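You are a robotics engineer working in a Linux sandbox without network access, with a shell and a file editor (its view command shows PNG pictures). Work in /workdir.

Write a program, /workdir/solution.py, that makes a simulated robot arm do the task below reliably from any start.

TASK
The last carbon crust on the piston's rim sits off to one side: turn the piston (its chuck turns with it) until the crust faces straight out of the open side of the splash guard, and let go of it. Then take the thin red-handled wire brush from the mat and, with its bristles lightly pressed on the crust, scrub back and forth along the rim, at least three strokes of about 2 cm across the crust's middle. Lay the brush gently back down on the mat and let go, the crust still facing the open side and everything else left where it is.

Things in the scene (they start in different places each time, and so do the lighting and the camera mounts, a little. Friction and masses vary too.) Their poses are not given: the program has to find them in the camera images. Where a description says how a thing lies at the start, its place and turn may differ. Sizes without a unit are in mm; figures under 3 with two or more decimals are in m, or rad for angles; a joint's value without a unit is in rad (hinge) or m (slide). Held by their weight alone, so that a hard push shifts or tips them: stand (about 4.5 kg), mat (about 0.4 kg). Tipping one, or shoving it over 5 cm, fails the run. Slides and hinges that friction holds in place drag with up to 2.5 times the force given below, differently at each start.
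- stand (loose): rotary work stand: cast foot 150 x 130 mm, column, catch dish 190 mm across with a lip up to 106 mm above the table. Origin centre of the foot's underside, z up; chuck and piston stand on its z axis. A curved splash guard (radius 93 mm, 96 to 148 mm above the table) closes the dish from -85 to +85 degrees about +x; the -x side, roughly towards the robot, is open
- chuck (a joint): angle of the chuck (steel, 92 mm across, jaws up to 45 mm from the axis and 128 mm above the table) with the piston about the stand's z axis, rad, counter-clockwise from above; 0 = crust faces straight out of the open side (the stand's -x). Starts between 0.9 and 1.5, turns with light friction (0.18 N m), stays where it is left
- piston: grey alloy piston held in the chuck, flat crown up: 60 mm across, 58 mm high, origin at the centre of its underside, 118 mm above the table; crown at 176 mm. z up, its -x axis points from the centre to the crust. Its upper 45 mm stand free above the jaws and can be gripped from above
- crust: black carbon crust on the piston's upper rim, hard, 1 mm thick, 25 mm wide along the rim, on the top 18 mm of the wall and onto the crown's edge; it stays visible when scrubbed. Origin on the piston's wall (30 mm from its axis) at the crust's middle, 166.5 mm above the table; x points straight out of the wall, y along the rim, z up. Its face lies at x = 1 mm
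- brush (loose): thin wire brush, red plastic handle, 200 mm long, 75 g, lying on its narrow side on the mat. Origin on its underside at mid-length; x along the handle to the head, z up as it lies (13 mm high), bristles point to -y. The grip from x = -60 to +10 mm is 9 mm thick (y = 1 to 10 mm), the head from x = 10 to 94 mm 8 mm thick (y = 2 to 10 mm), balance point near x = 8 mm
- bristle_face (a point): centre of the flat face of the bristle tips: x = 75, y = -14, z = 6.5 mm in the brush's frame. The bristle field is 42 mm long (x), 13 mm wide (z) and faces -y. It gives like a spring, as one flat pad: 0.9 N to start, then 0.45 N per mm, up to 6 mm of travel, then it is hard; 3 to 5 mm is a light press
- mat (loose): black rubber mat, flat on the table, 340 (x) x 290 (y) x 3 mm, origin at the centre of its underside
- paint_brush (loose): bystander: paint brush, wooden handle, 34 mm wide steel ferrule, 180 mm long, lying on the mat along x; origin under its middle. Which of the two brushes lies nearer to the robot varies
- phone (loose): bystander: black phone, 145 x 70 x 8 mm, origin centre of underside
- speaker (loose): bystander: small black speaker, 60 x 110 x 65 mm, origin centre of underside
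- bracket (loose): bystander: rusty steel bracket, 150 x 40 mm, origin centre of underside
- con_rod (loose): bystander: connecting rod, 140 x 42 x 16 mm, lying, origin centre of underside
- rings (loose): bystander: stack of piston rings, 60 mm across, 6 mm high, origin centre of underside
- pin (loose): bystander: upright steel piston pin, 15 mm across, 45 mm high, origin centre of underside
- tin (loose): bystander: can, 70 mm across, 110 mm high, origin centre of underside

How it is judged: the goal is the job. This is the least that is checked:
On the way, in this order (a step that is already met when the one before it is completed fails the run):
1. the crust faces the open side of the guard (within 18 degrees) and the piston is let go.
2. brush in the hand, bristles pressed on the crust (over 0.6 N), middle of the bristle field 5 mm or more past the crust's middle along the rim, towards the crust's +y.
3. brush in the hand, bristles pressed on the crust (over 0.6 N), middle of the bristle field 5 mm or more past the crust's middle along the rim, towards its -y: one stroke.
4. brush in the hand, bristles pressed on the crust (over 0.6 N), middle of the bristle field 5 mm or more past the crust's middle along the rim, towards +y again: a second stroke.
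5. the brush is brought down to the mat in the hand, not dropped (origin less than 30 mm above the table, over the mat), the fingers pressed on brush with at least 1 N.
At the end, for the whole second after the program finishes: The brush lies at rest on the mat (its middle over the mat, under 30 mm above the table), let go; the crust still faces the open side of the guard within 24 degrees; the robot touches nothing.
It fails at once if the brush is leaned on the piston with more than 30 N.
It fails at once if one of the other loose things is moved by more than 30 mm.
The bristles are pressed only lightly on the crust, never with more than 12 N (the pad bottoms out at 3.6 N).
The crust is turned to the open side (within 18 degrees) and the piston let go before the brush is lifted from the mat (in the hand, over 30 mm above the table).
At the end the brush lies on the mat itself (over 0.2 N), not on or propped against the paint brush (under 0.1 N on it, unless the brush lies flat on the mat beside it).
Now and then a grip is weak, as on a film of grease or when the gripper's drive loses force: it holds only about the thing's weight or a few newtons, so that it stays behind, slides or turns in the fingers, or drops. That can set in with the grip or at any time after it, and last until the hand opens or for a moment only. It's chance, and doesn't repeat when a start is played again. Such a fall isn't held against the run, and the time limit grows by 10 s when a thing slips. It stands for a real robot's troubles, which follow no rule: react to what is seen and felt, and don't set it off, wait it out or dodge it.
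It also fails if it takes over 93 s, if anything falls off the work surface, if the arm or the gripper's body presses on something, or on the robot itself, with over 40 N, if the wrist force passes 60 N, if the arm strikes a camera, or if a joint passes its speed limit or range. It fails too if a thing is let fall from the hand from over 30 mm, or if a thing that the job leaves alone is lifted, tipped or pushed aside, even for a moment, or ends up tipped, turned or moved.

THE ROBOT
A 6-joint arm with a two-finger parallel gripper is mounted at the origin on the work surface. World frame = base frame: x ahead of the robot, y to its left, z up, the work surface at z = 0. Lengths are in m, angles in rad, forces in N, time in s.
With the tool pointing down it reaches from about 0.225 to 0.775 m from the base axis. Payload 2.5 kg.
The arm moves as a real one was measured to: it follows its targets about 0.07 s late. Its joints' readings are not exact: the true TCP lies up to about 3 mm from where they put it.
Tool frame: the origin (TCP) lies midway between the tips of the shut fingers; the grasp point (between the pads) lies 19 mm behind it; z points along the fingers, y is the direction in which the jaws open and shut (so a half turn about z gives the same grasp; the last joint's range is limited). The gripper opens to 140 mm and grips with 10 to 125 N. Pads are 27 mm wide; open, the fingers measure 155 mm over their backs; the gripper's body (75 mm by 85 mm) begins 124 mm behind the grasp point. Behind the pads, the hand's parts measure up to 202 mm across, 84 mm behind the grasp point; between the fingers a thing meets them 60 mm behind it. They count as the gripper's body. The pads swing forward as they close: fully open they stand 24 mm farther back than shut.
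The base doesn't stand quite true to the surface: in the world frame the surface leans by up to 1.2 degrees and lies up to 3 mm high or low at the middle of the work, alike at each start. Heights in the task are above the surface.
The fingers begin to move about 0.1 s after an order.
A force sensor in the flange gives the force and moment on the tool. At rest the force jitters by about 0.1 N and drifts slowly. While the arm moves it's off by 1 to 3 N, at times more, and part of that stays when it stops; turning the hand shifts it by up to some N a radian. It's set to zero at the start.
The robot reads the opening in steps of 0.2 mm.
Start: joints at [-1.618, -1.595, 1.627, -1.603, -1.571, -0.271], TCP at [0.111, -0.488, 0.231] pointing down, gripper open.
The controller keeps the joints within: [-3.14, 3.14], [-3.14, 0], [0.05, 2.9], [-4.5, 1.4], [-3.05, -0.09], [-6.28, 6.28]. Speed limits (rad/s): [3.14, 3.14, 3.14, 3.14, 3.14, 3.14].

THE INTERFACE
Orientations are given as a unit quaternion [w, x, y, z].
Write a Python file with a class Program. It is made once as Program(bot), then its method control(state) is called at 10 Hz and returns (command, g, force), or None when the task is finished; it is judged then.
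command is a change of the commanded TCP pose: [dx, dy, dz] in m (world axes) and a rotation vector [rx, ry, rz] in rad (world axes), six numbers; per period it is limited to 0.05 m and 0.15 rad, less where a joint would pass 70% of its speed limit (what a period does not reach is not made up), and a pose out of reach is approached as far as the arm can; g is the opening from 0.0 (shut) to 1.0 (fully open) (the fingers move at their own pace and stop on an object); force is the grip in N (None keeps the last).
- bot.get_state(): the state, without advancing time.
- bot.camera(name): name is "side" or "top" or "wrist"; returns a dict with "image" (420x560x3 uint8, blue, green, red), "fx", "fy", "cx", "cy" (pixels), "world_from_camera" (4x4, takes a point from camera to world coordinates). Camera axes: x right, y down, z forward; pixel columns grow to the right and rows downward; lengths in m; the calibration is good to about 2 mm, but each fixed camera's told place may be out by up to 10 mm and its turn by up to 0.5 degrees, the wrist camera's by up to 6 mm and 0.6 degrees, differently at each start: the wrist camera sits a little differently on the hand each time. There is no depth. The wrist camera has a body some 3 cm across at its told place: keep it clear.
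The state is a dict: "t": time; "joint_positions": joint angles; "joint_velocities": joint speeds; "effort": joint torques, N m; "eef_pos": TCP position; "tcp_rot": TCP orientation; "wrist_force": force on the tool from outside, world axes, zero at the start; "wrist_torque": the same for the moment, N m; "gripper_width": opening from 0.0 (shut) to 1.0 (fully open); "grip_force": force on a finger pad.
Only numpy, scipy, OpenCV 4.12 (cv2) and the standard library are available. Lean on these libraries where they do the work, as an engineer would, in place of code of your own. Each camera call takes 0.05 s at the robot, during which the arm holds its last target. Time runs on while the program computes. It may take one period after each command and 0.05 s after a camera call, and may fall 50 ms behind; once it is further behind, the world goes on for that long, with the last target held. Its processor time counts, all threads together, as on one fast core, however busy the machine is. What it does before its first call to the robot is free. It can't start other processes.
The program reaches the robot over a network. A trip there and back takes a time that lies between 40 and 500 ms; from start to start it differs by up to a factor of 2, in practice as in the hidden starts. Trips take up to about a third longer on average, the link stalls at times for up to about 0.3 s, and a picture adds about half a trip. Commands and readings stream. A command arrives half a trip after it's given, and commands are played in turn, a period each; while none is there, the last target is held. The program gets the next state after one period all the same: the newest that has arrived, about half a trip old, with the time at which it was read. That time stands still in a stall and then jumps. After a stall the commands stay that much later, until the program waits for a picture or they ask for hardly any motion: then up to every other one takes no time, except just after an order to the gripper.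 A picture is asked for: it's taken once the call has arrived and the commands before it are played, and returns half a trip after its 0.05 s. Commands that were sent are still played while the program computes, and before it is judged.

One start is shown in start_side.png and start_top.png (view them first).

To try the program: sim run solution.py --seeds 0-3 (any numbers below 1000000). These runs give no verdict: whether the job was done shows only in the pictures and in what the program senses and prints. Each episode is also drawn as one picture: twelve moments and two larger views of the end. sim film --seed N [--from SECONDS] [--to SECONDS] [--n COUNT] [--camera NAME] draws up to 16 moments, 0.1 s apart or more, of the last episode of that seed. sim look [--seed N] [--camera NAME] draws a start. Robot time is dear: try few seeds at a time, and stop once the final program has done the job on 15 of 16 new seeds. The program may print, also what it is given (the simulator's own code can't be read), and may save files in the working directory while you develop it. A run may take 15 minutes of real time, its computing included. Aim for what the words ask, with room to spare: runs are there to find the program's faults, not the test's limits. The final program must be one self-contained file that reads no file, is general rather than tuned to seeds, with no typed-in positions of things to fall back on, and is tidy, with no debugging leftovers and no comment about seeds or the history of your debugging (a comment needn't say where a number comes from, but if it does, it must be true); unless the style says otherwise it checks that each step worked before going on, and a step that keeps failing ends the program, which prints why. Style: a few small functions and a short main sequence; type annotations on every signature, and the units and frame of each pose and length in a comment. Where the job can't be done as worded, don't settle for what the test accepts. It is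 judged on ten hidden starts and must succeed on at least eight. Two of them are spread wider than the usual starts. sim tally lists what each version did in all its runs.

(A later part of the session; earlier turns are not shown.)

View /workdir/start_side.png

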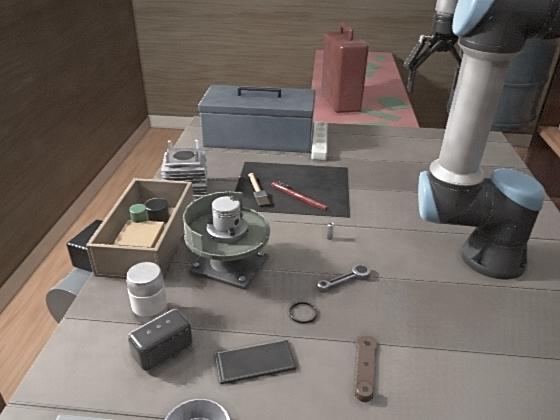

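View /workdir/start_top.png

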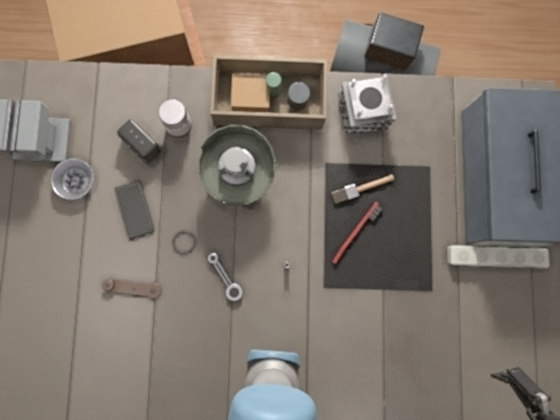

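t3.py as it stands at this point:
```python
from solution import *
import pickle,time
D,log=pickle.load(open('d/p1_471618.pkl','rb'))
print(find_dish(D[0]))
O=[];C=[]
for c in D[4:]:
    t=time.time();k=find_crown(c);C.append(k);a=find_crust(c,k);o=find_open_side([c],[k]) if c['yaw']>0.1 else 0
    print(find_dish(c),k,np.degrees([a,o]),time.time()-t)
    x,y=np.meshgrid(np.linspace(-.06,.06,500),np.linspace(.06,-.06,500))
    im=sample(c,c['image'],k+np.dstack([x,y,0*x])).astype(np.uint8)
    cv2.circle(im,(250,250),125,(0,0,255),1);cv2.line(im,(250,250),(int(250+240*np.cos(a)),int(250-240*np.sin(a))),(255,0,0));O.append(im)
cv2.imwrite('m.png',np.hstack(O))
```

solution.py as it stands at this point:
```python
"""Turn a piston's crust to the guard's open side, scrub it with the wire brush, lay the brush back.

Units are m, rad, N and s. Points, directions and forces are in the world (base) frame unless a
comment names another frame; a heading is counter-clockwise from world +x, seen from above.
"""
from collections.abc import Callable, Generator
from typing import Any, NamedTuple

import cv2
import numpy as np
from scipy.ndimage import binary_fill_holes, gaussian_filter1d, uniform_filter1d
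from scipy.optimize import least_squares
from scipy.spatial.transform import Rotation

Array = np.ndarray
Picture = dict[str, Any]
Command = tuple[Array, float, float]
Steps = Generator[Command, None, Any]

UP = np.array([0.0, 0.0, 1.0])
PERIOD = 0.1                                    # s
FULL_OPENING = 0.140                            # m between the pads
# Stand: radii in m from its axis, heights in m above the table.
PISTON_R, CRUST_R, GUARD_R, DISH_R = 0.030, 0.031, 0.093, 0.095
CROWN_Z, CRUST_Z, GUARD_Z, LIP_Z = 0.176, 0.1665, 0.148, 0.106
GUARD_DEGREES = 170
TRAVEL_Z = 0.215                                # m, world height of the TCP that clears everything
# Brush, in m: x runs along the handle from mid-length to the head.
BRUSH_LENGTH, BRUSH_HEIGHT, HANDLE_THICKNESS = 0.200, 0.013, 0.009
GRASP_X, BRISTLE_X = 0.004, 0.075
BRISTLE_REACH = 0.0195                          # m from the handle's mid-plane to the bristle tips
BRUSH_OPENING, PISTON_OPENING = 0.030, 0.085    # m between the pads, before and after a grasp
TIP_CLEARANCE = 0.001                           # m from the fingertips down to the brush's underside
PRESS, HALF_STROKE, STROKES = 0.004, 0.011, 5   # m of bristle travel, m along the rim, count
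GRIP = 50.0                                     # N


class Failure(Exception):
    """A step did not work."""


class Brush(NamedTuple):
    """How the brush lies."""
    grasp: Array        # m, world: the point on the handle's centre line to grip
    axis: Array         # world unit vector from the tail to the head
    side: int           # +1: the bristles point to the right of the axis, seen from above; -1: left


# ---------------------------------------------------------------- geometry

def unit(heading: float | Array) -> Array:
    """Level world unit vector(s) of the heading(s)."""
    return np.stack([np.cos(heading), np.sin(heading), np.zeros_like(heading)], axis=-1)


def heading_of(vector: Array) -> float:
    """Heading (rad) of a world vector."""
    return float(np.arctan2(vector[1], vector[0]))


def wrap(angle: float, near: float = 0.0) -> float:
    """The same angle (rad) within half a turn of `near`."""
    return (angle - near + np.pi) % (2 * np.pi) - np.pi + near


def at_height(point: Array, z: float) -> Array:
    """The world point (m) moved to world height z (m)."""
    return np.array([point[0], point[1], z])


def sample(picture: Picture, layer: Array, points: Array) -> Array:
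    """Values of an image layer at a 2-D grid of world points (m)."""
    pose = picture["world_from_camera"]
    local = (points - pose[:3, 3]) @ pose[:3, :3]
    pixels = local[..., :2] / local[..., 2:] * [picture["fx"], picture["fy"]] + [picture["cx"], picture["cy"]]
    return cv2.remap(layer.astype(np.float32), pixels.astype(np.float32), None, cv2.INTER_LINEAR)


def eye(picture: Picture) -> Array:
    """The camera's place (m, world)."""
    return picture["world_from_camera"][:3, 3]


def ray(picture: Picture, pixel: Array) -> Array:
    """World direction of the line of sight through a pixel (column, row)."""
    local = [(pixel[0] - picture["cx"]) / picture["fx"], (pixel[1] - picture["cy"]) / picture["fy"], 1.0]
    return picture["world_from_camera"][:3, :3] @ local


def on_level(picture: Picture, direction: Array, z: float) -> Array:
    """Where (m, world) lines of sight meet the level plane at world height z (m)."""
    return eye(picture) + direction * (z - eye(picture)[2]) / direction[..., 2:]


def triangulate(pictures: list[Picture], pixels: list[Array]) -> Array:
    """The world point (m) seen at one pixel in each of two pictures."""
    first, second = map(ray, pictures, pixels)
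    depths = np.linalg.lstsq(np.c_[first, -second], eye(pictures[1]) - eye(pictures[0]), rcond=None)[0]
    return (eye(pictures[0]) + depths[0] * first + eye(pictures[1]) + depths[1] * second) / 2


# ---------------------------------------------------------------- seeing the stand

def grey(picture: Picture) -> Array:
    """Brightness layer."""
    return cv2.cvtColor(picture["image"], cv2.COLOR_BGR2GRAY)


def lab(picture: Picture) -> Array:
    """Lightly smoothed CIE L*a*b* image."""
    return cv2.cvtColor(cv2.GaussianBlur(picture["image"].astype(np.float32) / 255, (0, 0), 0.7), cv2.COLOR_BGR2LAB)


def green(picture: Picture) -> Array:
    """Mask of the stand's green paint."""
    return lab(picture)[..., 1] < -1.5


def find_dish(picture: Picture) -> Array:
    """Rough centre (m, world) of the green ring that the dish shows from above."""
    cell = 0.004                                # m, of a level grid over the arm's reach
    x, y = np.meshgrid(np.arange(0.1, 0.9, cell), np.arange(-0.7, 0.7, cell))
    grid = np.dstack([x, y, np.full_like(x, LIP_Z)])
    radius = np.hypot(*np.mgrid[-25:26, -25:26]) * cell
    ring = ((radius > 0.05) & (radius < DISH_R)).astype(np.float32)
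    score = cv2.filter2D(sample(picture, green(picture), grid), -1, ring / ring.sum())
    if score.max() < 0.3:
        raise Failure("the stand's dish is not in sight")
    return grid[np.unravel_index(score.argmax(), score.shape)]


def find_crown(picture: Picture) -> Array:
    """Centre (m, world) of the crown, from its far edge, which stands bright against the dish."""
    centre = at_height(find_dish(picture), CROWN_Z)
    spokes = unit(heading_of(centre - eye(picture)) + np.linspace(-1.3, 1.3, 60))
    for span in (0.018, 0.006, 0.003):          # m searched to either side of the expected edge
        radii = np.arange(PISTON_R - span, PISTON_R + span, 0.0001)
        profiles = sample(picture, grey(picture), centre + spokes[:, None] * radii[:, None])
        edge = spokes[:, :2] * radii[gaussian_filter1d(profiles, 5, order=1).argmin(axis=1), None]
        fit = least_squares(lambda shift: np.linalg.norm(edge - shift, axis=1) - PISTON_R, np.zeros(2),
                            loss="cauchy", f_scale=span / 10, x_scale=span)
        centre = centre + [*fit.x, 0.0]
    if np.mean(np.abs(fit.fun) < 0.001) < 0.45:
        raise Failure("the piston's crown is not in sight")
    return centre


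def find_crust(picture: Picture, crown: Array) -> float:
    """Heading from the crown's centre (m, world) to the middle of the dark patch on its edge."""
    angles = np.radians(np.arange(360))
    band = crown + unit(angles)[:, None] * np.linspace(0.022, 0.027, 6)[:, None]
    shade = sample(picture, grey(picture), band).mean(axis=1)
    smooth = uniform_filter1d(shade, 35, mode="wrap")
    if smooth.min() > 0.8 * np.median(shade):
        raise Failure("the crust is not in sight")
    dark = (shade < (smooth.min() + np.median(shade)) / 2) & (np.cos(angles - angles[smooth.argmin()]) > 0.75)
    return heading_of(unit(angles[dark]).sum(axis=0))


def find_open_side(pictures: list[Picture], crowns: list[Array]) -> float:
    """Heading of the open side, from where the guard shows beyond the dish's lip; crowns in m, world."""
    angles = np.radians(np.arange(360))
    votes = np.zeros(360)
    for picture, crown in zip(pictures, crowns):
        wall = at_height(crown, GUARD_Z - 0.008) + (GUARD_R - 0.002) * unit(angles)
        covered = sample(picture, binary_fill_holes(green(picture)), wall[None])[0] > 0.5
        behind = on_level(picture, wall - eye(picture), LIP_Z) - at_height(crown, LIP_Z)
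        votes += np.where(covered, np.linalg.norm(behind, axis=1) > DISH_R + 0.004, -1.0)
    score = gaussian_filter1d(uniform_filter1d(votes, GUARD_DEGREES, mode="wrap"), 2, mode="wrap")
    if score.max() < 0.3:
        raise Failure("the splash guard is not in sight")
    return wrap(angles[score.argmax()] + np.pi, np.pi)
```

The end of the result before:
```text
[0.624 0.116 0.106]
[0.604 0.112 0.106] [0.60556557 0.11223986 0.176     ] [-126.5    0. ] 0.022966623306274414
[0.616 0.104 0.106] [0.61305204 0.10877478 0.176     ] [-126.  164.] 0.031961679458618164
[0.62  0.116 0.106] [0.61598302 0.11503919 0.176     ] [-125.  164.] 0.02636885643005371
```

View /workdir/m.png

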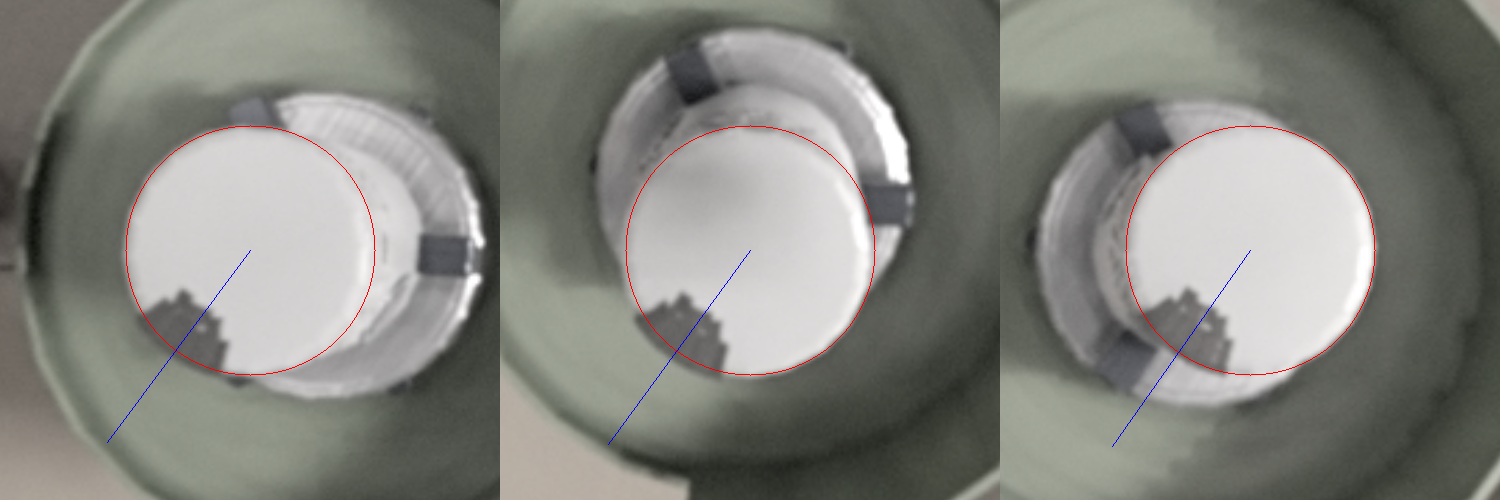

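```bash
cd /workdir; tail -3 solution.py; cat >> solution.py <<'E'


# ---------------------------------------------------------------- seeing the brush

def red(picture: Picture) -> Array:
    """Mask of the handle's red plastic."""
    _, a, b = cv2.split(lab(picture))
    return cv2.morphologyEx(((a > 16) & (a > 1.1 * b)).astype(np.uint8), cv2.MORPH_CLOSE, np.ones((5, 5)))


def handle_pixels(picture: Picture) -> Array:
    """Pixels (column, row) of one end, the middle and the other end of the largest red streak."""
    count, labels, stats, _ = cv2.connectedComponentsWithStats(red(picture))
    if count < 2 or stats[1:, cv2.CC_STAT_AREA].max() < 40:
        raise Failure("the wire brush is not in sight")
    pixels = np.argwhere(labels == 1 + stats[1:, cv2.CC_STAT_AREA].argmax())[:, ::-1].astype(float)
    mean, axes = cv2.PCACompute(pixels, None)
    along, across = axes @ (pixels - mean).T
    stations = np.linspace(along.min(), along.max(), 3)
    return mean + np.array([[s, across[np.abs(along - s) < 0.06 * np.ptp(along)].mean()] for s in stations]) @ axes


def bristle_score(picture: Picture, middle: Array, axis: Array, side: int) -> float:
    """How much more striped than its surroundings the place is where this pose puts the bristles."""
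    outward = side * np.cross(axis, UP)
    along = np.arange(0.010, 0.094, 0.0005)     # m from the handle's middle (m, world)
    strip = middle + 0.004 * UP + along[:, None] * axis + np.linspace(0.008, 0.016, 9)[:, None, None] * outward
    stripes = np.abs(np.gradient(sample(picture, grey(picture), strip).mean(axis=0)))
    return float(stripes[along > 0.052].mean() - stripes[along < 0.048].mean())


def find_brush(pictures: list[Picture]) -> Brush:
    """The brush's pose from two wrist pictures that show it lying across the image."""
    marks = [sorted(handle_pixels(picture), key=lambda pixel: pixel[0]) for picture in pictures]
    one, middle, other = (triangulate(pictures, list(pair)) for pair in zip(*marks))
    length = np.linalg.norm(other - one)
    if abs(length - BRUSH_LENGTH) > 0.015:
        raise Failure(f"the wire brush is partly hidden ({length * 1000:.0f} mm of it seen)")
    poses = [(sign * (other - one) / length, side) for sign in (1, -1) for side in (1, -1)]
    scores = [np.mean([bristle_score(picture, middle, *pose) for picture in pictures]) for pose in poses]
    print("DBG brush", one, middle, other, length, np.array(scores))
    axis, side = poses[np.argmax(scores)]
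    return Brush(middle + GRASP_X * axis, axis, side)


def head_in_hand(picture: Picture) -> Array:
    """Place of the brush's head end (m, tool x and y) in a wrist picture, if it is at pad height."""
    pixel = min(handle_pixels(picture), key=lambda mark: mark[1])
    direction = picture["tool_rotation"].inv().apply(ray(picture, pixel))
    origin = picture["tool_rotation"].inv().apply(eye(picture) - picture["tool_position"])
    return (origin + direction * (-BRUSH_HEIGHT + TIP_CLEARANCE - origin[2]) / direction[2])[:2]


# ---------------------------------------------------------------- the arm

class Arm:
    """Motion steps, each a generator of one command per period. The tool points down."""

    def __init__(self, bot: Any) -> None:
        self.bot = bot
        self.state = bot.get_state()
        self.position = np.array(self.state["eef_pos"])     # m, world: the commanded TCP
        tool_x = Rotation.from_quat(self.state["tcp_rot"], scalar_first=True).apply([1, 0, 0])
        self.yaw, self.pitch = heading_of(tool_x), 0.0      # rad: commanded heading and dip of tool x
        self.opening = FULL_OPENING                         # m, commanded
        self.camera_shift = np.zeros(3)                     # m, tool frame: true minus told camera place

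    def rotation(self) -> Rotation:
        """Commanded world-from-tool rotation."""
        return Rotation.from_euler("xyz", [np.pi, self.pitch, self.yaw])

    def width(self) -> float:
        """Measured opening (m)."""
        return self.state["gripper_width"] * FULL_OPENING

    def look(self) -> Picture:
        """A wrist picture with the camera's place corrected and the tool's world pose added."""
        picture = self.bot.camera("wrist")
        pose = np.array(picture["world_from_camera"])
        pose[:3, 3] += self.rotation().apply(self.camera_shift)
        return picture | {"world_from_camera": pose, "tool_position": self.position, "tool_rotation": self.rotation()}

    def step(self, position: Array, yaw: float, pitch: float) -> Command:
        """The command that takes the TCP to a nearby world pose (m, rad)."""
        shift, before = position - self.position, self.rotation()
        self.position, self.yaw, self.pitch = position, yaw, pitch
        return np.r_[shift, (self.rotation() * before.inv()).as_rotvec()], self.opening / FULL_OPENING, GRIP

    def nudge(self, shift: Array | float = 0.0) -> Command:
        """The command that shifts the TCP (m, world), or holds it."""
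        return self.step(self.position + shift, self.yaw, self.pitch)

    def move(self, position: Array, yaw: float | None = None, pitch: float | None = None,
             speed: float = 0.25) -> Steps:
        """Ease along a straight line to a world pose (m, rad) at a mean speed (m/s)."""
        start = np.r_[self.position, self.yaw, self.pitch]
        change = np.r_[position, self.yaw if yaw is None else yaw, self.pitch if pitch is None else pitch] - start
        distance, turn = np.linalg.norm(change[:3]), np.linalg.norm(change[3:])
        duration = max(distance / speed, 2.4 * np.sqrt(distance), turn / 0.93, 0.2)
        for phase in np.linspace(0, np.pi, int(np.ceil(duration / PERIOD)) + 1)[1:]:
            pose = start + change * (1 - np.cos(phase)) / 2
            yield self.step(pose[:3], pose[3], pose[4])

    def settle(self) -> Steps:
        """Hold until the arm stands at the commanded pose."""
        for _ in range(25):
            yield self.nudge()
            if (np.linalg.norm(self.state["eef_pos"] - self.position) < 0.001
                    and np.abs(self.state["joint_velocities"]).max() < 0.02):
                return
        raise Failure("the arm does not reach its target")

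    def feel(self, periods: int = 3) -> Steps:
        """Come to rest and return the mean wrist force (N, world)."""
        yield from self.settle()
        readings = []
        for _ in range(periods):
            yield self.nudge()
            readings.append(self.state["wrist_force"])
        return np.mean(readings, axis=0)

    def view_from(self, position: Array, yaw: float) -> Steps:
        """Go to a world pose (m, rad) and return a wrist picture taken at rest."""
        yield from self.move(position, yaw, 0.0)
        yield from self.settle()
        return self.look()

    def set_fingers(self, opening: float) -> Steps:
        """Order an opening (m) and wait until the fingers reach it or clamp something."""
        self.opening = opening
        for period in range(20):
            before = self.width()
            yield self.nudge()
            clamped = opening < before and self.state["grip_force"] > GRIP / 2 and abs(self.width() - before) < 0.0003
            if period >= 3 and (clamped or abs(self.width() - opening) < 0.001):
                return

    def touch_down(self, lowest: float) -> Steps:
        """Creep down until something pushes back; return the TCP's world height (m) then, or None at `lowest`."""
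        rest = yield from self.feel(2)
        while self.state["eef_pos"][2] > lowest + 0.0003:
            yield self.nudge(-UP * min(0.0006, self.position[2] - lowest))
            if self.state["wrist_force"][2] - rest[2] > 3.0:
                height = self.state["eef_pos"][2]
                yield self.step(at_height(self.position, height), self.yaw, self.pitch)
                return height
        return None


# ---------------------------------------------------------------- the piston

def survey_stand(arm: Arm, dish: Array) -> Steps:
    """Return the crown's centre (m, world) and the headings of the crust and of the open side.

    Two views half a turn apart cancel, and so measure, the error in the wrist camera's place.
    """
    pictures = []
    for yaw in (-np.pi / 2, np.pi / 2):
        pictures.append((yield from arm.view_from(at_height(dish, TRAVEL_Z), yaw)))
    crowns = [find_crown(picture) for picture in pictures]
    crust = heading_of(sum(unit(find_crust(*view)) for view in zip(pictures, crowns)))
    open_side = find_open_side(pictures, crowns)
    yield from arm.set_fingers(0.010)
    yield from arm.move(np.mean(crowns, axis=0) + 0.012 * UP, wrap(crust + np.pi))
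    height = yield from arm.touch_down(CROWN_Z - 0.015)
    if height is None:
        raise Failure("the fingertips do not meet the crown where it was seen")
    yield from arm.move(at_height(arm.position, height + 0.006))
    first, second = (on_level(picture, crown - eye(picture), height) for picture, crown in zip(pictures, crowns))
    arm.camera_shift = pictures[0]["tool_rotation"].inv().apply((second - first) / 2)
    print("DBG stand", first, second, np.degrees([crust, open_side]), arm.state["t"])
    return (first + second) / 2, crust, open_side


def twist_piston(arm: Arm, crown: Array, crust: float, angle: float) -> Steps:
    """Grip the piston (crown in m, world) beside the crust, turn it by `angle` and let go."""
    arm.opening = PISTON_OPENING
    yield from arm.move(crown + 0.008 * UP, wrap(crust + np.pi))
    yield from arm.set_fingers(PISTON_OPENING)
    yield from arm.move(crown - 0.024 * UP)
    yield from arm.set_fingers(0.0)
    yield from arm.move(arm.position, arm.yaw + angle)
    yield from arm.settle()
    yield from arm.set_fingers(PISTON_OPENING)
    yield from arm.move(at_height(crown, TRAVEL_Z))


def turn_crust(arm: Arm, crown: Array, crust: float, open_side: float) -> Steps:
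    """Turn the crust to the open side and return its heading as seen afterwards; crown in m, world."""
    for _ in range(4):
        yield from twist_piston(arm, crown, crust, wrap(open_side - crust))
        yield from arm.set_fingers(FULL_OPENING)
        picture = arm.look()
        crust = find_crust(picture, find_crown(picture))
        print("DBG turned", np.degrees(wrap(open_side - crust)), on_level(picture, find_crown(picture) - eye(picture), crown[2]) - crown, arm.state["t"])
        if abs(wrap(open_side - crust)) < np.radians(6):
            return crust
    raise Failure("the piston does not turn to the open side")


# ---------------------------------------------------------------- the brush

def rough_brush(picture: Picture) -> tuple[Array, float]:
    """Middle (m, world) and heading of the handle, either way round, in a top picture."""
    one, middle, other = (on_level(picture, ray(picture, pixel), BRUSH_HEIGHT) for pixel in handle_pixels(picture))
    return middle, heading_of(other - one)


def survey_brush(arm: Arm, middle: Array, heading: float) -> Steps:
    """Look at the brush from both sides of its rough place (m, world) and return its pose."""
    arm.opening = FULL_OPENING
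    yaw = heading % np.pi - np.pi / 2
    pictures = []
    for setback in (0.115, 0.015):              # m from the TCP forward to the brush
        pictures.append((yield from arm.view_from(at_height(middle, TRAVEL_Z) - setback * unit(yaw), yaw)))
    return find_brush(pictures)


def pick_brush(arm: Arm, brush: Brush) -> Steps:
    """Feel for the surface beside the handle, grip it and return the TCP's place then (m, world)."""
    arm.opening = BRUSH_OPENING
    yield from arm.move(brush.grasp + 0.06 * UP, wrap(heading_of(brush.axis), 0.3))
    yield from arm.move(brush.grasp + 0.005 * UP)
    height = yield from arm.touch_down(brush.grasp[2] - 0.02)
    print("DBG mat", height, arm.state["t"])
    yield from arm.move(at_height(brush.grasp, height + TIP_CLEARANCE + 0.001))
    yield from arm.set_fingers(0.0)
    print("DBG grip", arm.width(), head_in_hand(arm.look()))
    return arm.position


def job(arm: Arm) -> Steps:
    top = arm.bot.camera("top")
    crown, crust, open_side = yield from survey_stand(arm, find_dish(top))
    crust = yield from turn_crust(arm, crown, crust, open_side)
    brush = yield from survey_brush(arm, *rough_brush(top))
    home = yield from pick_brush(arm, brush)
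    hy = arm.yaw
    yield from arm.move(at_height(home, TRAVEL_Z))
    out = unit(crust); yaw = wrap(crust - np.pi / 2); along = unit(yaw)
    touch = crown + (CRUST_Z - CROWN_Z - 0.005) * UP + (CRUST_R + BRISTLE_REACH) * out - (BRISTLE_X - GRASP_X) * along
    yield from arm.move(at_height(touch + 0.012 * out, TRAVEL_Z), yaw)
    print("DBG", head_in_hand((yield from arm.view_from(touch + 0.008 * out, yaw))))
    for d in (-4,-2,-1,0,1,2,3,4):
        yield from arm.move(touch - d / 1000 * out, speed=0.01)
        print("DBG", d, (yield from arm.feel()) @ out)
    arm.look(); arm.bot.camera("side")
    for k in range(STROKES + 1):
        yield from arm.move(touch - PRESS * out + (-1) ** k * HALF_STROKE * along, speed=0.03)
    print("DBG", (yield from arm.feel()) @ out)
    yield from arm.move(arm.position + 0.008 * out, speed=0.02)
    print("DBG", (yield from arm.feel()) @ out, head_in_hand(arm.look()))
    yield from arm.move(at_height(arm.position, TRAVEL_Z))
    yield from arm.move(at_height(home, TRAVEL_Z), hy)
    yield from arm.move(home + 0.006 * UP)
    print("DBG", home, (yield from arm.touch_down(home[2] - 0.003)))
    yield from arm.set_fingers(BRUSH_OPENING)
    yield from arm.move(home + 0.08 * UP)


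class Program:
    """Plays the job one command per control period."""

    def __init__(self, bot: Any) -> None:
        self.arm = Arm(bot)
        self.steps = job(self.arm)

    def control(self, state: dict[str, Any]) -> Command | None:
        self.arm.state = state
        try:
            return next(self.steps, None)
        except Failure as failure:
            print(f"stopped: {failure}")
            return None
E
cat > wrap.txt <<'E'

import pickle
np.set_printoptions(precision=4,suppress=True,linewidth=200)
_P=Program
class _Bot:
    def __init__(s,b): s.b=b; s.pics=[]; s.arm=None
    def get_state(s): return s.b.get_state()
    def camera(s,n):
        c=s.b.camera(n); a=s.arm
        s.pics.append(dict(c,name=n,t=a.state['t'],tool_position=a.position,tool_rotation=a.rotation(),shift=a.camera_shift)); return c
class Program(_P):
    def __init__(s,bot):
        s.b=_Bot(bot); super().__init__(s.b); s.b.arm=s.arm; s.log=[]
    def control(s,st):
        r=None
        try:
            r=super().control(st)
        finally:
            s.log.append((st,s.arm.position,s.arm.yaw,s.arm.opening))
            if r is None or (st['t']>92 and not hasattr(s,'sv')):
                s.sv=1
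                n='d/r_%05d.pkl'%(abs(s.b.pics[0]['world_from_camera'][0,3])*1e7%1e5); print('saved',n)
                pickle.dump((s.b.pics,s.log),open(n,'wb'))
        return r
E
cat > go.sh <<'E'
cat solution.py wrap.txt > dev.py; sim run dev.py --seeds $1
E
sh go.sh 1
```

```text
    if score.max() < 0.3:
        raise Failure("the splash guard is not in sight")
    return wrap(angles[score.argmax()] + np.pi, np.pi)
seed 1: ran (46.08 s, 0.07 s of it while the program computed)
  peaks (forces smoothed over 0.04 s; joint_speed as a share of its limit): {'wrist_N': 24.26, 'joint_speed': 0.46}
  printed:
    DBG stand [0.5047 0.1416 0.1774] [0.4966 0.1354 0.1774] [-100.5  199. ] 12.375
    DBG turned -132.99999999999997 [ 0.0125 -0.0012  0.    ] 17.4667
    DBG turned 129.00000000000003 [0.0004 0.0005 0.    ] 26.3333
    DBG turned -133.5 [ 0.0115 -0.0017  0.    ] 35.25
    DBG turned 132.99999999999997 [0.0006 0.0006 0.    ] 44.375
    stopped: the piston does not turn to the open side
    saved d/r_85705.pkl
seed 1 drawn, picture: /workdir/pics/film_5_1.png
1 run
```

```bash
cd /workdir; cat > show.py <<'E'
import sys,pickle,cv2,numpy as np
np.set_printoptions(precision=2,suppress=True,linewidth=200)
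P,L=pickle.load(open(f'd/r_{sys.argv[1]}.pkl','rb'))
I=[cv2.putText(p['image'].copy(),'%d t=%.1f'%(i,p['t']),(5,20),0,.6,(0,255,255),2) for i,p in enumerate(P)]
while len(I)%4: I.append(I[0]*0)
cv2.imwrite('m.png',cv2.resize(np.vstack([np.hstack(I[i:i+4]) for i in range(0,len(I),4)]),None,fx=.85,fy=.85,interpolation=cv2.INTER_AREA))
for k in range(2,len(sys.argv),2):
  for st,p,y,g in L:
    if float(sys.argv[k])<=st['t']<=float(sys.argv[k+1]): print('%.2f'%st['t'],(p*1e3).round(1),((st['eef_pos']-p)*1e3).round(1),'%.2f g%.0f w%.1f f%.1f'%(y,g*1e3,st['gripper_width']*140,st['grip_force']),st['wrist_force'],st['wrist_torque'])
E
python3 show.py 85705 9.5 17
```

View /workdir/m.png

```text
9.57 [500.7 138.4 188. ] [-0.4  0.9  1.6] 1.39 g10 w10.0 f0.0 [-3.79 10.02  0.55] [0.05 0.01 0.14]
9.68 [500.7 138.4 188. ] [-0.1  0.  -0. ] 1.39 g10 w10.0 f0.0 [-3.59  9.48  0.19] [0.05 0.   0.13]
9.78 [500.7 138.4 188. ] [-0. -0. -0.] 1.39 g10 w10.0 f0.0 [-4.14  9.61  0.81] [0.07 0.01 0.13]
9.86 [500.7 138.4 188. ] [-0. -0. -0.] 1.39 g10 w10.0 f0.0 [-4.19  9.57  0.67] [0.07 0.01 0.13]
9.98 [500.7 138.4 187.4] [-0.  -0.   0.6] 1.39 g10 w10.0 f0.0 [-4.16  9.65  0.69] [0.07 0.01 0.13]
10.04 [500.7 138.4 186.8] [-0.   0.   1.2] 1.39 g10 w10.0 f0.0 [-4.1   9.27  0.61] [0.06 0.01 0.13]
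10.18 [500.7 138.4 186.2] [ 0.  -0.   1.8] 1.39 g10 w10.0 f0.0 [-4.17  9.58  0.69] [0.07 0.01 0.13]
10.28 [500.7 138.4 185.6] [ 0.  -0.   2.1] 1.39 g10 w10.0 f0.0 [-4.04  9.27  0.6 ] [0.07 0.   0.14]
10.38 [500.7 138.4 185. ] [ 0.  -0.   2.2] 1.39 g10 w10.0 f0.0 [-4.    9.36  0.65] [0.06 0.01 0.13]
10.47 [500.7 138.4 184.4] [0.  0.  2.2] 1.39 g10 w10.0 f0.0 [-3.82  9.51  0.68] [0.07 0.   0.13]
10.57 [500.7 138.4 183.8] [-0.  -0.   2.2] 1.39 g10 w10.0 f0.0 [-3.95  9.62  0.4 ] [0.06 0.01 0.13]
10.68 [500.7 138.4 183.2] [-0.  -0.   2.1] 1.39 g10 w10.0 f0.0 [-3.98  9.25  0.33] [0.06 0.01 0.13]
10.76 [500.7 138.4 182.6] [-0.   0.   2.3] 1.39 g10 w10.0 f0.0 [-3.91  9.2   0.09] [0.05 0.01 0.13]
10.88 [500.7 138.4 182. ] [ 0.  -0.   2.2] 1.39 g10 w10.0 f0.0 [-3.38  9.52  0.41] [0.07 0.01 0.12]
10.96 [500.7 138.4 181.4] [-0.   0.   2.3] 1.39 g10 w10.0 f0.0 [-3.52  9.6   0.34] [0.05 0.01 0.12]
11.08 [500.7 138.4 180.8] [-0.   0.   2.1] 1.39 g10 w10.0 f0.0 [-3.8   9.72  0.53] [0.06 0.01 0.13]
11.18 [500.7 138.4 180.2] [-0.  -0.   2.2] 1.39 g10 w10.0 f0.0 [-3.64  9.33  0.28] [0.06 0.01 0.12]
11.27 [500.7 138.4 179.6] [-0.   0.   2.2] 1.39 g10 w10.0 f0.0 [-3.87  9.02 -0.12] [0.06 0.02 0.13]
11.38 [500.7 138.4 179. ] [-0.  -0.   2.2] 1.39 g10 w10.0 f0.0 [-3.3   9.23  0.23] [0.06 0.01 0.12]
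11.47 [500.7 138.4 178.4] [-0.  -0.   2.2] 1.39 g10 w10.0 f0.0 [-3.56  8.7   0.24] [0.06 0.   0.12]
11.57 [500.7 138.4 177.8] [-0.   0.   2.2] 1.39 g10 w10.0 f0.0 [-3.59  9.03 -0.01] [0.06 0.01 0.12]
11.68 [500.7 138.4 177.2] [-0.   0.   2.2] 1.39 g10 w10.0 f0.0 [-3.72  8.73 -0.02] [0.06 0.01 0.12]
11.78 [500.7 138.4 176.6] [-0.  -0.   2.2] 1.39 g10 w10.0 f0.0 [-3.9   9.22 -0.33] [0.05 0.01 0.13]
11.88 [500.7 138.4 176. ] [-0.  -0.   2.2] 1.39 g10 w10.0 f0.0 [-4.04  8.69 -0.  ] [0.05 0.02 0.12]
11.97 [500.7 138.4 175.4] [ 0.  -0.   2.2] 1.39 g10 w10.0 f0.0 [-3.64  8.57  0.15] [0.06 0.01 0.12]
12.07 [500.7 138.4 177.4] [ 0.2 -0.   0. ] 1.39 g10 w10.0 f4.5 [-6.67  8.33  9.16] [-0.07  0.91  0.11]
12.15 [500.7 138.4 180.4] [ 0.2 -0.  -3.1] 1.39 g10 w10.0 f7.1 [-8.48  8.16 14.19] [-0.15  1.47  0.1 ]
12.25 [500.7 138.4 183.4] [ 0.4 -0.  -6.2] 1.39 g10 w10.0 f10.7 [-11.17   8.12  21.6 ] [-0.25  2.39  0.12]
12.38 [500.6 138.5 184.4] [ 0.2 -0.1 -7. ] 1.39 g85 w10.0 f4.2 [-8.23  8.26  8.61] [-0.11  1.33  0.12]
12.47 [500.6 138.5 185.4] [-0.  -0.1 -6.8] 1.39 g85 w10.0 f0.0 [-4.1   9.32  0.32] [0.06 0.01 0.13]
12.57 [500.6 138.5 185.4] [ 0.  -0.1 -4.2] 1.39 g85 w10.0 f0.0 [-4.    9.61  0.51] [0.06 0.01 0.13]
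12.67 [500.6 138.5 185.4] [ 0.1 -0.1 -1.8] 1.39 g85 w10.0 f0.0 [-4.23  9.85  0.84] [0.06 0.01 0.15]
12.78 [500.6 138.5 185.4] [ 0.  -0.  -0.5] 1.39 g85 w34.5 f0.0 [-4.81  9.54 -0.05] [0.05 0.02 0.14]
12.88 [500.6 138.5 185.4] [0. 0. 0.] 1.39 g85 w57.4 f0.0 [-4.09  9.62 -0.04] [0.05 0.02 0.13]
12.97 [500.6 138.5 185.4] [0. 0. 0.] 1.39 g85 w82.4 f0.0 [-3.95  9.34 -0.15] [0.05 0.02 0.13]
13.05 [500.6 138.5 182.3] [0.  0.  3.1] 1.39 g85 w84.9 f0.0 [-4.16  9.39 -0.09] [0.06 0.01 0.13]
13.16 [500.6 138.5 174.3] [ 0.  -0.  11.1] 1.39 g85 w84.9 f0.0 [-4.16  9.33 -0.24] [0.06 0.02 0.13]
13.28 [500.6 138.5 164.4] [-0.   0.  20.9] 1.39 g85 w84.9 f0.0 [-4.2   9.35 -0.25] [0.06 0.01 0.14]
13.37 [500.6 138.5 156.4] [ 0.1 -0.  28.1] 1.39 g85 w84.9 f0.0 [-3.6   9.32  0.6 ] [0.05 0.01 0.13]
13.47 [500.6 138.5 153.4] [ 0.2  0.  26.1] 1.39 g85 w84.9 f0.0 [-4.13  9.35  0.88] [0.06 0.01 0.12]
13.57 [500.6 138.5 153.4] [ 0.1  0.  17.4] 1.39 g0 w84.9 f0.0 [-4.51  8.7   0.24] [0.05 0.01 0.13]
13.68 [500.6 138.5 153.4] [-0.  -0.   8.2] 1.39 g0 w84.9 f0.0 [-3.78  9.17  0.22] [0.06 0.01 0.13]
13.78 [500.6 138.5 153.4] [-0.2 -0.   2. ] 1.39 g0 w84.9 f0.0 [-3.31  9.28 -0.78] [0.06 0.02 0.12]
13.88 [500.6 138.5 153.4] [-0.1  0.  -0.1] 1.39 g0 w84.0 f0.0 [-3.91  9.59 -0.36] [ 0.06 -0.01  0.13]
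13.98 [500.6 138.5 153.4] [-0. -0. -0.] 1.39 g0 w60.6 f0.2 [-3.99  9.75  0.07] [0.06 0.03 0.13]
14.07 [500.6 138.5 153.4] [-0.2  0.   0.4] 1.39 g0 w57.4 f50.0 [-9.68  9.58  9.04] [0.   1.96 0.11]
14.18 [500.6 138.5 153.4] [-0.2  0.   0.4] 1.37 g0 w57.4 f50.0 [-9.4   9.27  9.04] [0.02 1.94 0.12]
14.28 [500.6 138.5 153.4] [-0.2  0.   0.4] 1.32 g0 w57.4 f50.0 [-9.62  9.54  8.75] [0.01 1.94 0.12]
14.36 [500.6 138.5 153.4] [-0.2  0.   0.4] 1.23 g0 w57.4 f50.0 [-9.73  9.4   8.94] [0.01 1.94 0.11]
14.44 [500.6 138.5 153.4] [-0.2  0.   0.4] 1.12 g0 w57.4 f50.0 [-9.93  9.33  8.3 ] [-0.04  1.94  0.5 ]
14.57 [500.6 138.5 153.4] [-0.2  0.1  0.4] 1.00 g0 w57.4 f50.0 [-9.39  9.46  8.95] [-0.05  1.95  0.49]
14.68 [500.6 138.5 153.4] [-0.2  0.1  0.4] 0.86 g0 w57.4 f50.0 [-8.67  9.13  9.12] [-0.03  2.    0.5 ]
14.78 [500.6 138.5 153.4] [-0.2  0.1  0.4] 0.72 g0 w57.4 f50.0 [-8.45  8.97  8.94] [-0.01  2.09  0.51]
14.87 [500.6 138.5 153.4] [-0.2  0.1  0.4] 0.60 g0 w57.4 f50.0 [-8.79  8.71  9.79] [0.04 2.2  0.53]
14.95 [500.6 138.5 153.4] [-0.3  0.1  0.4] 0.49 g0 w57.4 f50.0 [-8.13  8.07  9.57] [0.12 2.29 0.52]
15.07 [500.6 138.5 153.4] [-0.3  0.1  0.4] 0.40 g0 w57.4 f50.0 [-7.03  7.91 10.79] [0.25 2.44 0.52]
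15.18 [500.6 138.5 153.4] [-0.3  0.2  0.4] 0.35 g0 w57.4 f50.0 [-6.36  7.62 10.05] [0.44 2.54 0.52]
15.27 [500.6 138.5 153.4] [-0.3  0.2  0.4] 0.33 g0 w57.4 f49.9 [-7.02  8.16 10.62] [0.6  2.6  0.53]
15.37 [500.6 138.5 153.4] [-0.3  0.2  0.4] 0.33 g0 w57.4 f49.9 [-5.64  6.2  11.55] [0.75 2.6  0.51]
15.46 [500.6 138.5 153.4] [-0.3  0.3  0.4] 0.33 g0 w57.4 f49.9 [-5.91  5.59 10.9 ] [0.86 2.61 0.5 ]
15.53 [500.6 138.5 153.4] [-0.3  0.3  0.4] 0.33 g0 w57.4 f49.9 [-6.05  6.32 10.29] [0.92 2.61 0.51]
15.67 [500.6 138.5 153.4] [-0.3  0.3  0.4] 0.33 g0 w57.4 f49.9 [-6.33  5.62 10.28] [0.96 2.6  0.5 ]
15.78 [500.6 138.5 153.4] [-0.3  0.3  0.4] 0.33 g85 w57.4 f49.9 [-6.51  5.75 10.19] [0.96 2.61 0.5 ]
15.88 [500.6 138.5 153.4] [-0.3  0.3  0.4] 0.33 g85 w57.4 f49.9 [-6.31  5.77 10.25] [0.97 2.61 0.5 ]
15.97 [500.6 138.5 153.4] [-0.3  0.3  0.4] 0.33 g85 w57.4 f49.9 [-6.44  5.96 10.3 ] [0.95 2.6  0.49]
16.07 [500.6 138.5 153.4] [-0.3  0.3  0.4] 0.33 g85 w57.4 f49.9 [-6.35  5.86 10.28] [0.96 2.6  0.5 ]
16.18 [500.6 138.5 153.4] [-0.1  0.   0. ] 0.33 g85 w75.6 f0.0 [ 0.46  7.68 -0.02] [ 0.04 -0.01  0.13]
16.27 [500.6 138.5 157.5] [-0.  -0.  -4.1] 0.33 g85 w84.9 f0.0 [ 0.49  7.81 -0.11] [ 0.05 -0.01  0.13]
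16.37 [500.6 138.5 168.8] [ -0.   -0.  -15.4] 0.33 g85 w84.9 f0.0 [ 0.39  7.69 -0.09] [ 0.05 -0.01  0.13]
16.47 [500.6 138.5 184.2] [ -0.   -0.  -30.8] 0.33 g85 w84.9 f0.0 [ 0.47  7.81 -0.05] [ 0.05 -0.01  0.13]
16.57 [500.6 138.5 199.6] [ -0.1  -0.  -45.5] 0.33 g85 w84.9 f0.0 [ 0.15  7.65 -1.05] [ 0.05 -0.    0.12]
16.67 [500.6 138.5 210.9] [ -0.2  -0.  -51.8] 0.33 g85 w84.9 f0.0 [ 0.15  7.36 -1.11] [ 0.05 -0.    0.13]
16.77 [500.6 138.5 215. ] [ -0.1  -0.  -44.4] 0.33 g85 w84.9 f0.0 [ 0.95  7.56 -1.19] [0.04 0.01 0.13]
16.88 [500.6 138.5 215. ] [  0.1  -0.  -27.9] 0.33 g140 w84.9 f0.0 [ 0.64  7.54 -0.93] [0.05 0.   0.12]
16.98 [500.6 138.5 215. ] [  0.2   0.  -13.4] 0.33 g140 w84.9 f0.0 [0.42 7.39 0.61] [ 0.04 -0.01  0.12]
```

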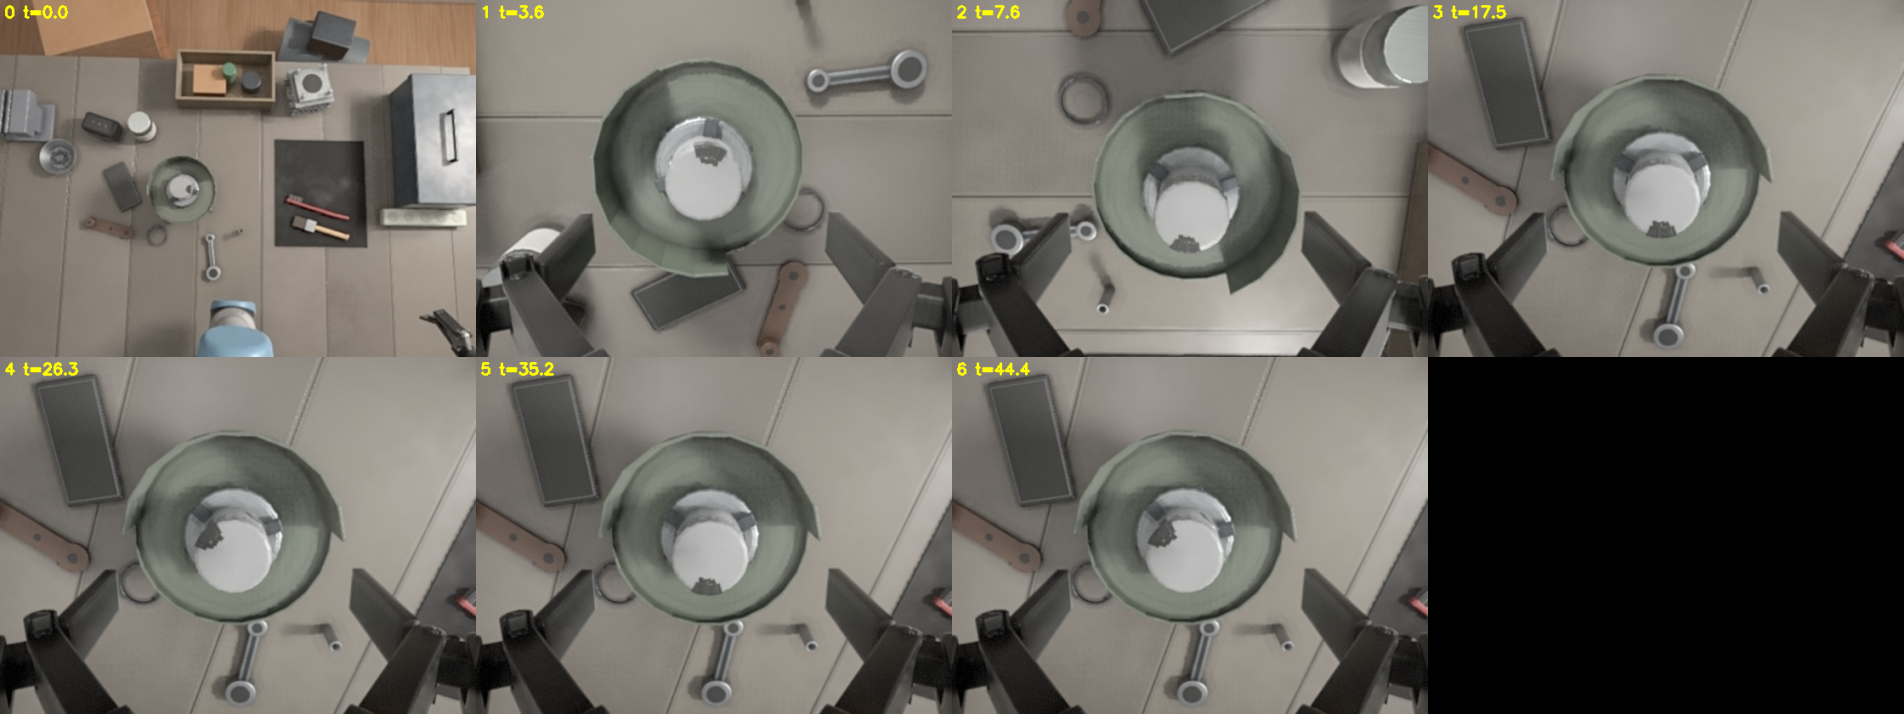

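```bash
cd /workdir; cat > ed.py <<'E'
import re
def sub(name,new,path='solution.py'):
    s=open(path).read()
    m=re.search(r'^def %s\(.*?(?=^\n\n)'%name,s,re.S|re.M); assert m,name
    open(path,'w').write(s[:m.start()]+new.strip('\n')+'\n'+s[m.end():])
def rep(a,b,path='solution.py'):
    s=open(path).read(); assert s.count(a)==1,(a,s.count(a)); open(path,'w').write(s.replace(a,b))
E
python3 - <<'E'
from ed import *
sub('find_crown','''
def find_crown(picture: Picture) -> Array:
    """Centre (m, world) of the crown, from its far edge, which stands bright against the dish."""
    centre = at_height(find_dish(picture), CROWN_Z)
    spokes = unit(heading_of(centre - eye(picture)) + np.linspace(-1.4, 1.4, 60))
    offsets = np.mgrid[-12:13, -12:13, 0:1].reshape(3, -1).T
    for cell, margin in ((0.0015, 0.002), (0.0002, 0.001)):     # m: search step, distance from the edge
        candidates = centre + cell * offsets
        inside, outside = (sample(picture, grey(picture), candidates[:, None] + radius * spokes)
                           for radius in (PISTON_R - margin, PISTON_R + margin))
        contrast = np.sqrt(np.maximum(inside - outside, 0)).mean(axis=1)
        centre = candidates[contrast.argmax()]
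    if contrast.max() < 2.5:
        raise Failure("the piston's crown is not in sight")
    return centre
''')
rep('''            yield self.nudge(-UP * min(0.0006, self.position[2] - lowest))
''','''            floor = max(lowest, self.state["eef_pos"][2] - 0.002)   # the lead bounds the force, whatever the lag
            yield self.nudge(-UP * np.clip(self.position[2] - floor, 0.0, 0.0006))
''')
E
cat > t3.py <<'E'
from solution import *
import pickle,sys
np.set_printoptions(precision=4,suppress=True)
O=[]
for f in sys.argv[1:]:
  P,L=pickle.load(open(f'd/r_{f}.pkl','rb'))
  for c in P[1:4]:
    k=find_crown(c);a=find_crust(c,k)
    print(find_dish(c),k,np.degrees(a))
    x,y=np.meshgrid(np.linspace(-.05,.05,300),np.linspace(.05,-.05,300))
    im=sample(c,c['image'],k+np.dstack([x,y,0*x])).astype(np.uint8)
    cv2.circle(im,(150,150),90,(0,0,255),1);cv2.line(im,(150,150),(int(150+140*np.cos(a)),int(150-140*np.sin(a))),(255,0,0));O.append(im)
while len(O)%6:O.append(O[0]*0)
cv2.imwrite('m2.png',np.vstack([np.hstack(O[i:i+6]) for i in range(0,len(O),6)]))
E
python3 t3.py 85705; sh go.sh 1
```

```text
[0.508 0.148 0.106] [0.5046 0.1419 0.176 ] -100.50000000000001
[0.5   0.132 0.106] [0.4968 0.135  0.176 ] -101.0
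[0.492 0.14  0.106] [0.4964 0.1411 0.176 ] -162.0
seed 1: ran (53.18 s, 0.07 s of it while the program computed)
  peaks (forces smoothed over 0.04 s; joint_speed as a share of its limit): {'wrist_N': 31.17, 'joint_speed': 0.46}
  printed:
    DBG stand [0.5046 0.1415 0.1774] [0.4968 0.1355 0.1774] [-100.75  199.  ] 12.5667
    DBG turned 0.9999999999999378 [0.0004 0.     0.    ] 17.6667
    DBG brush [ 0.4897 -0.1763  0.0185] [ 0.4613 -0.2726  0.0171] [ 0.4353 -0.3704  0.0151] 0.20162702336119684 [0.0456 0.0243 6.3216 0.01  ]
    DBG mat 0.005487773117888402 28.2
    DBG grip 0.0056749999999999995 [ 0.0966 -0.0004]
    DBG [ 0.0957 -0.0005]
    DBG -4 3.598522399949434
    DBG -2 3.90078423511398
    DBG -1 3.9307488510835915
    DBG 0 5.012898488295448
    DBG 1 5.291952929866044
    DBG 2 5.544514357267953
    DBG 3 5.826965240278882
    DBG 4 5.795215243971874
    DBG 5.524895244650187
    DBG 3.178193361642168 [ 0.0957 -0.0005]
    DBG [ 0.4624 -0.2688  0.0075] 0.007713137608185497
    saved d/r_85705.pkl
seed 1 drawn, picture: /workdir/pics/film_6_1.png
1 run
```

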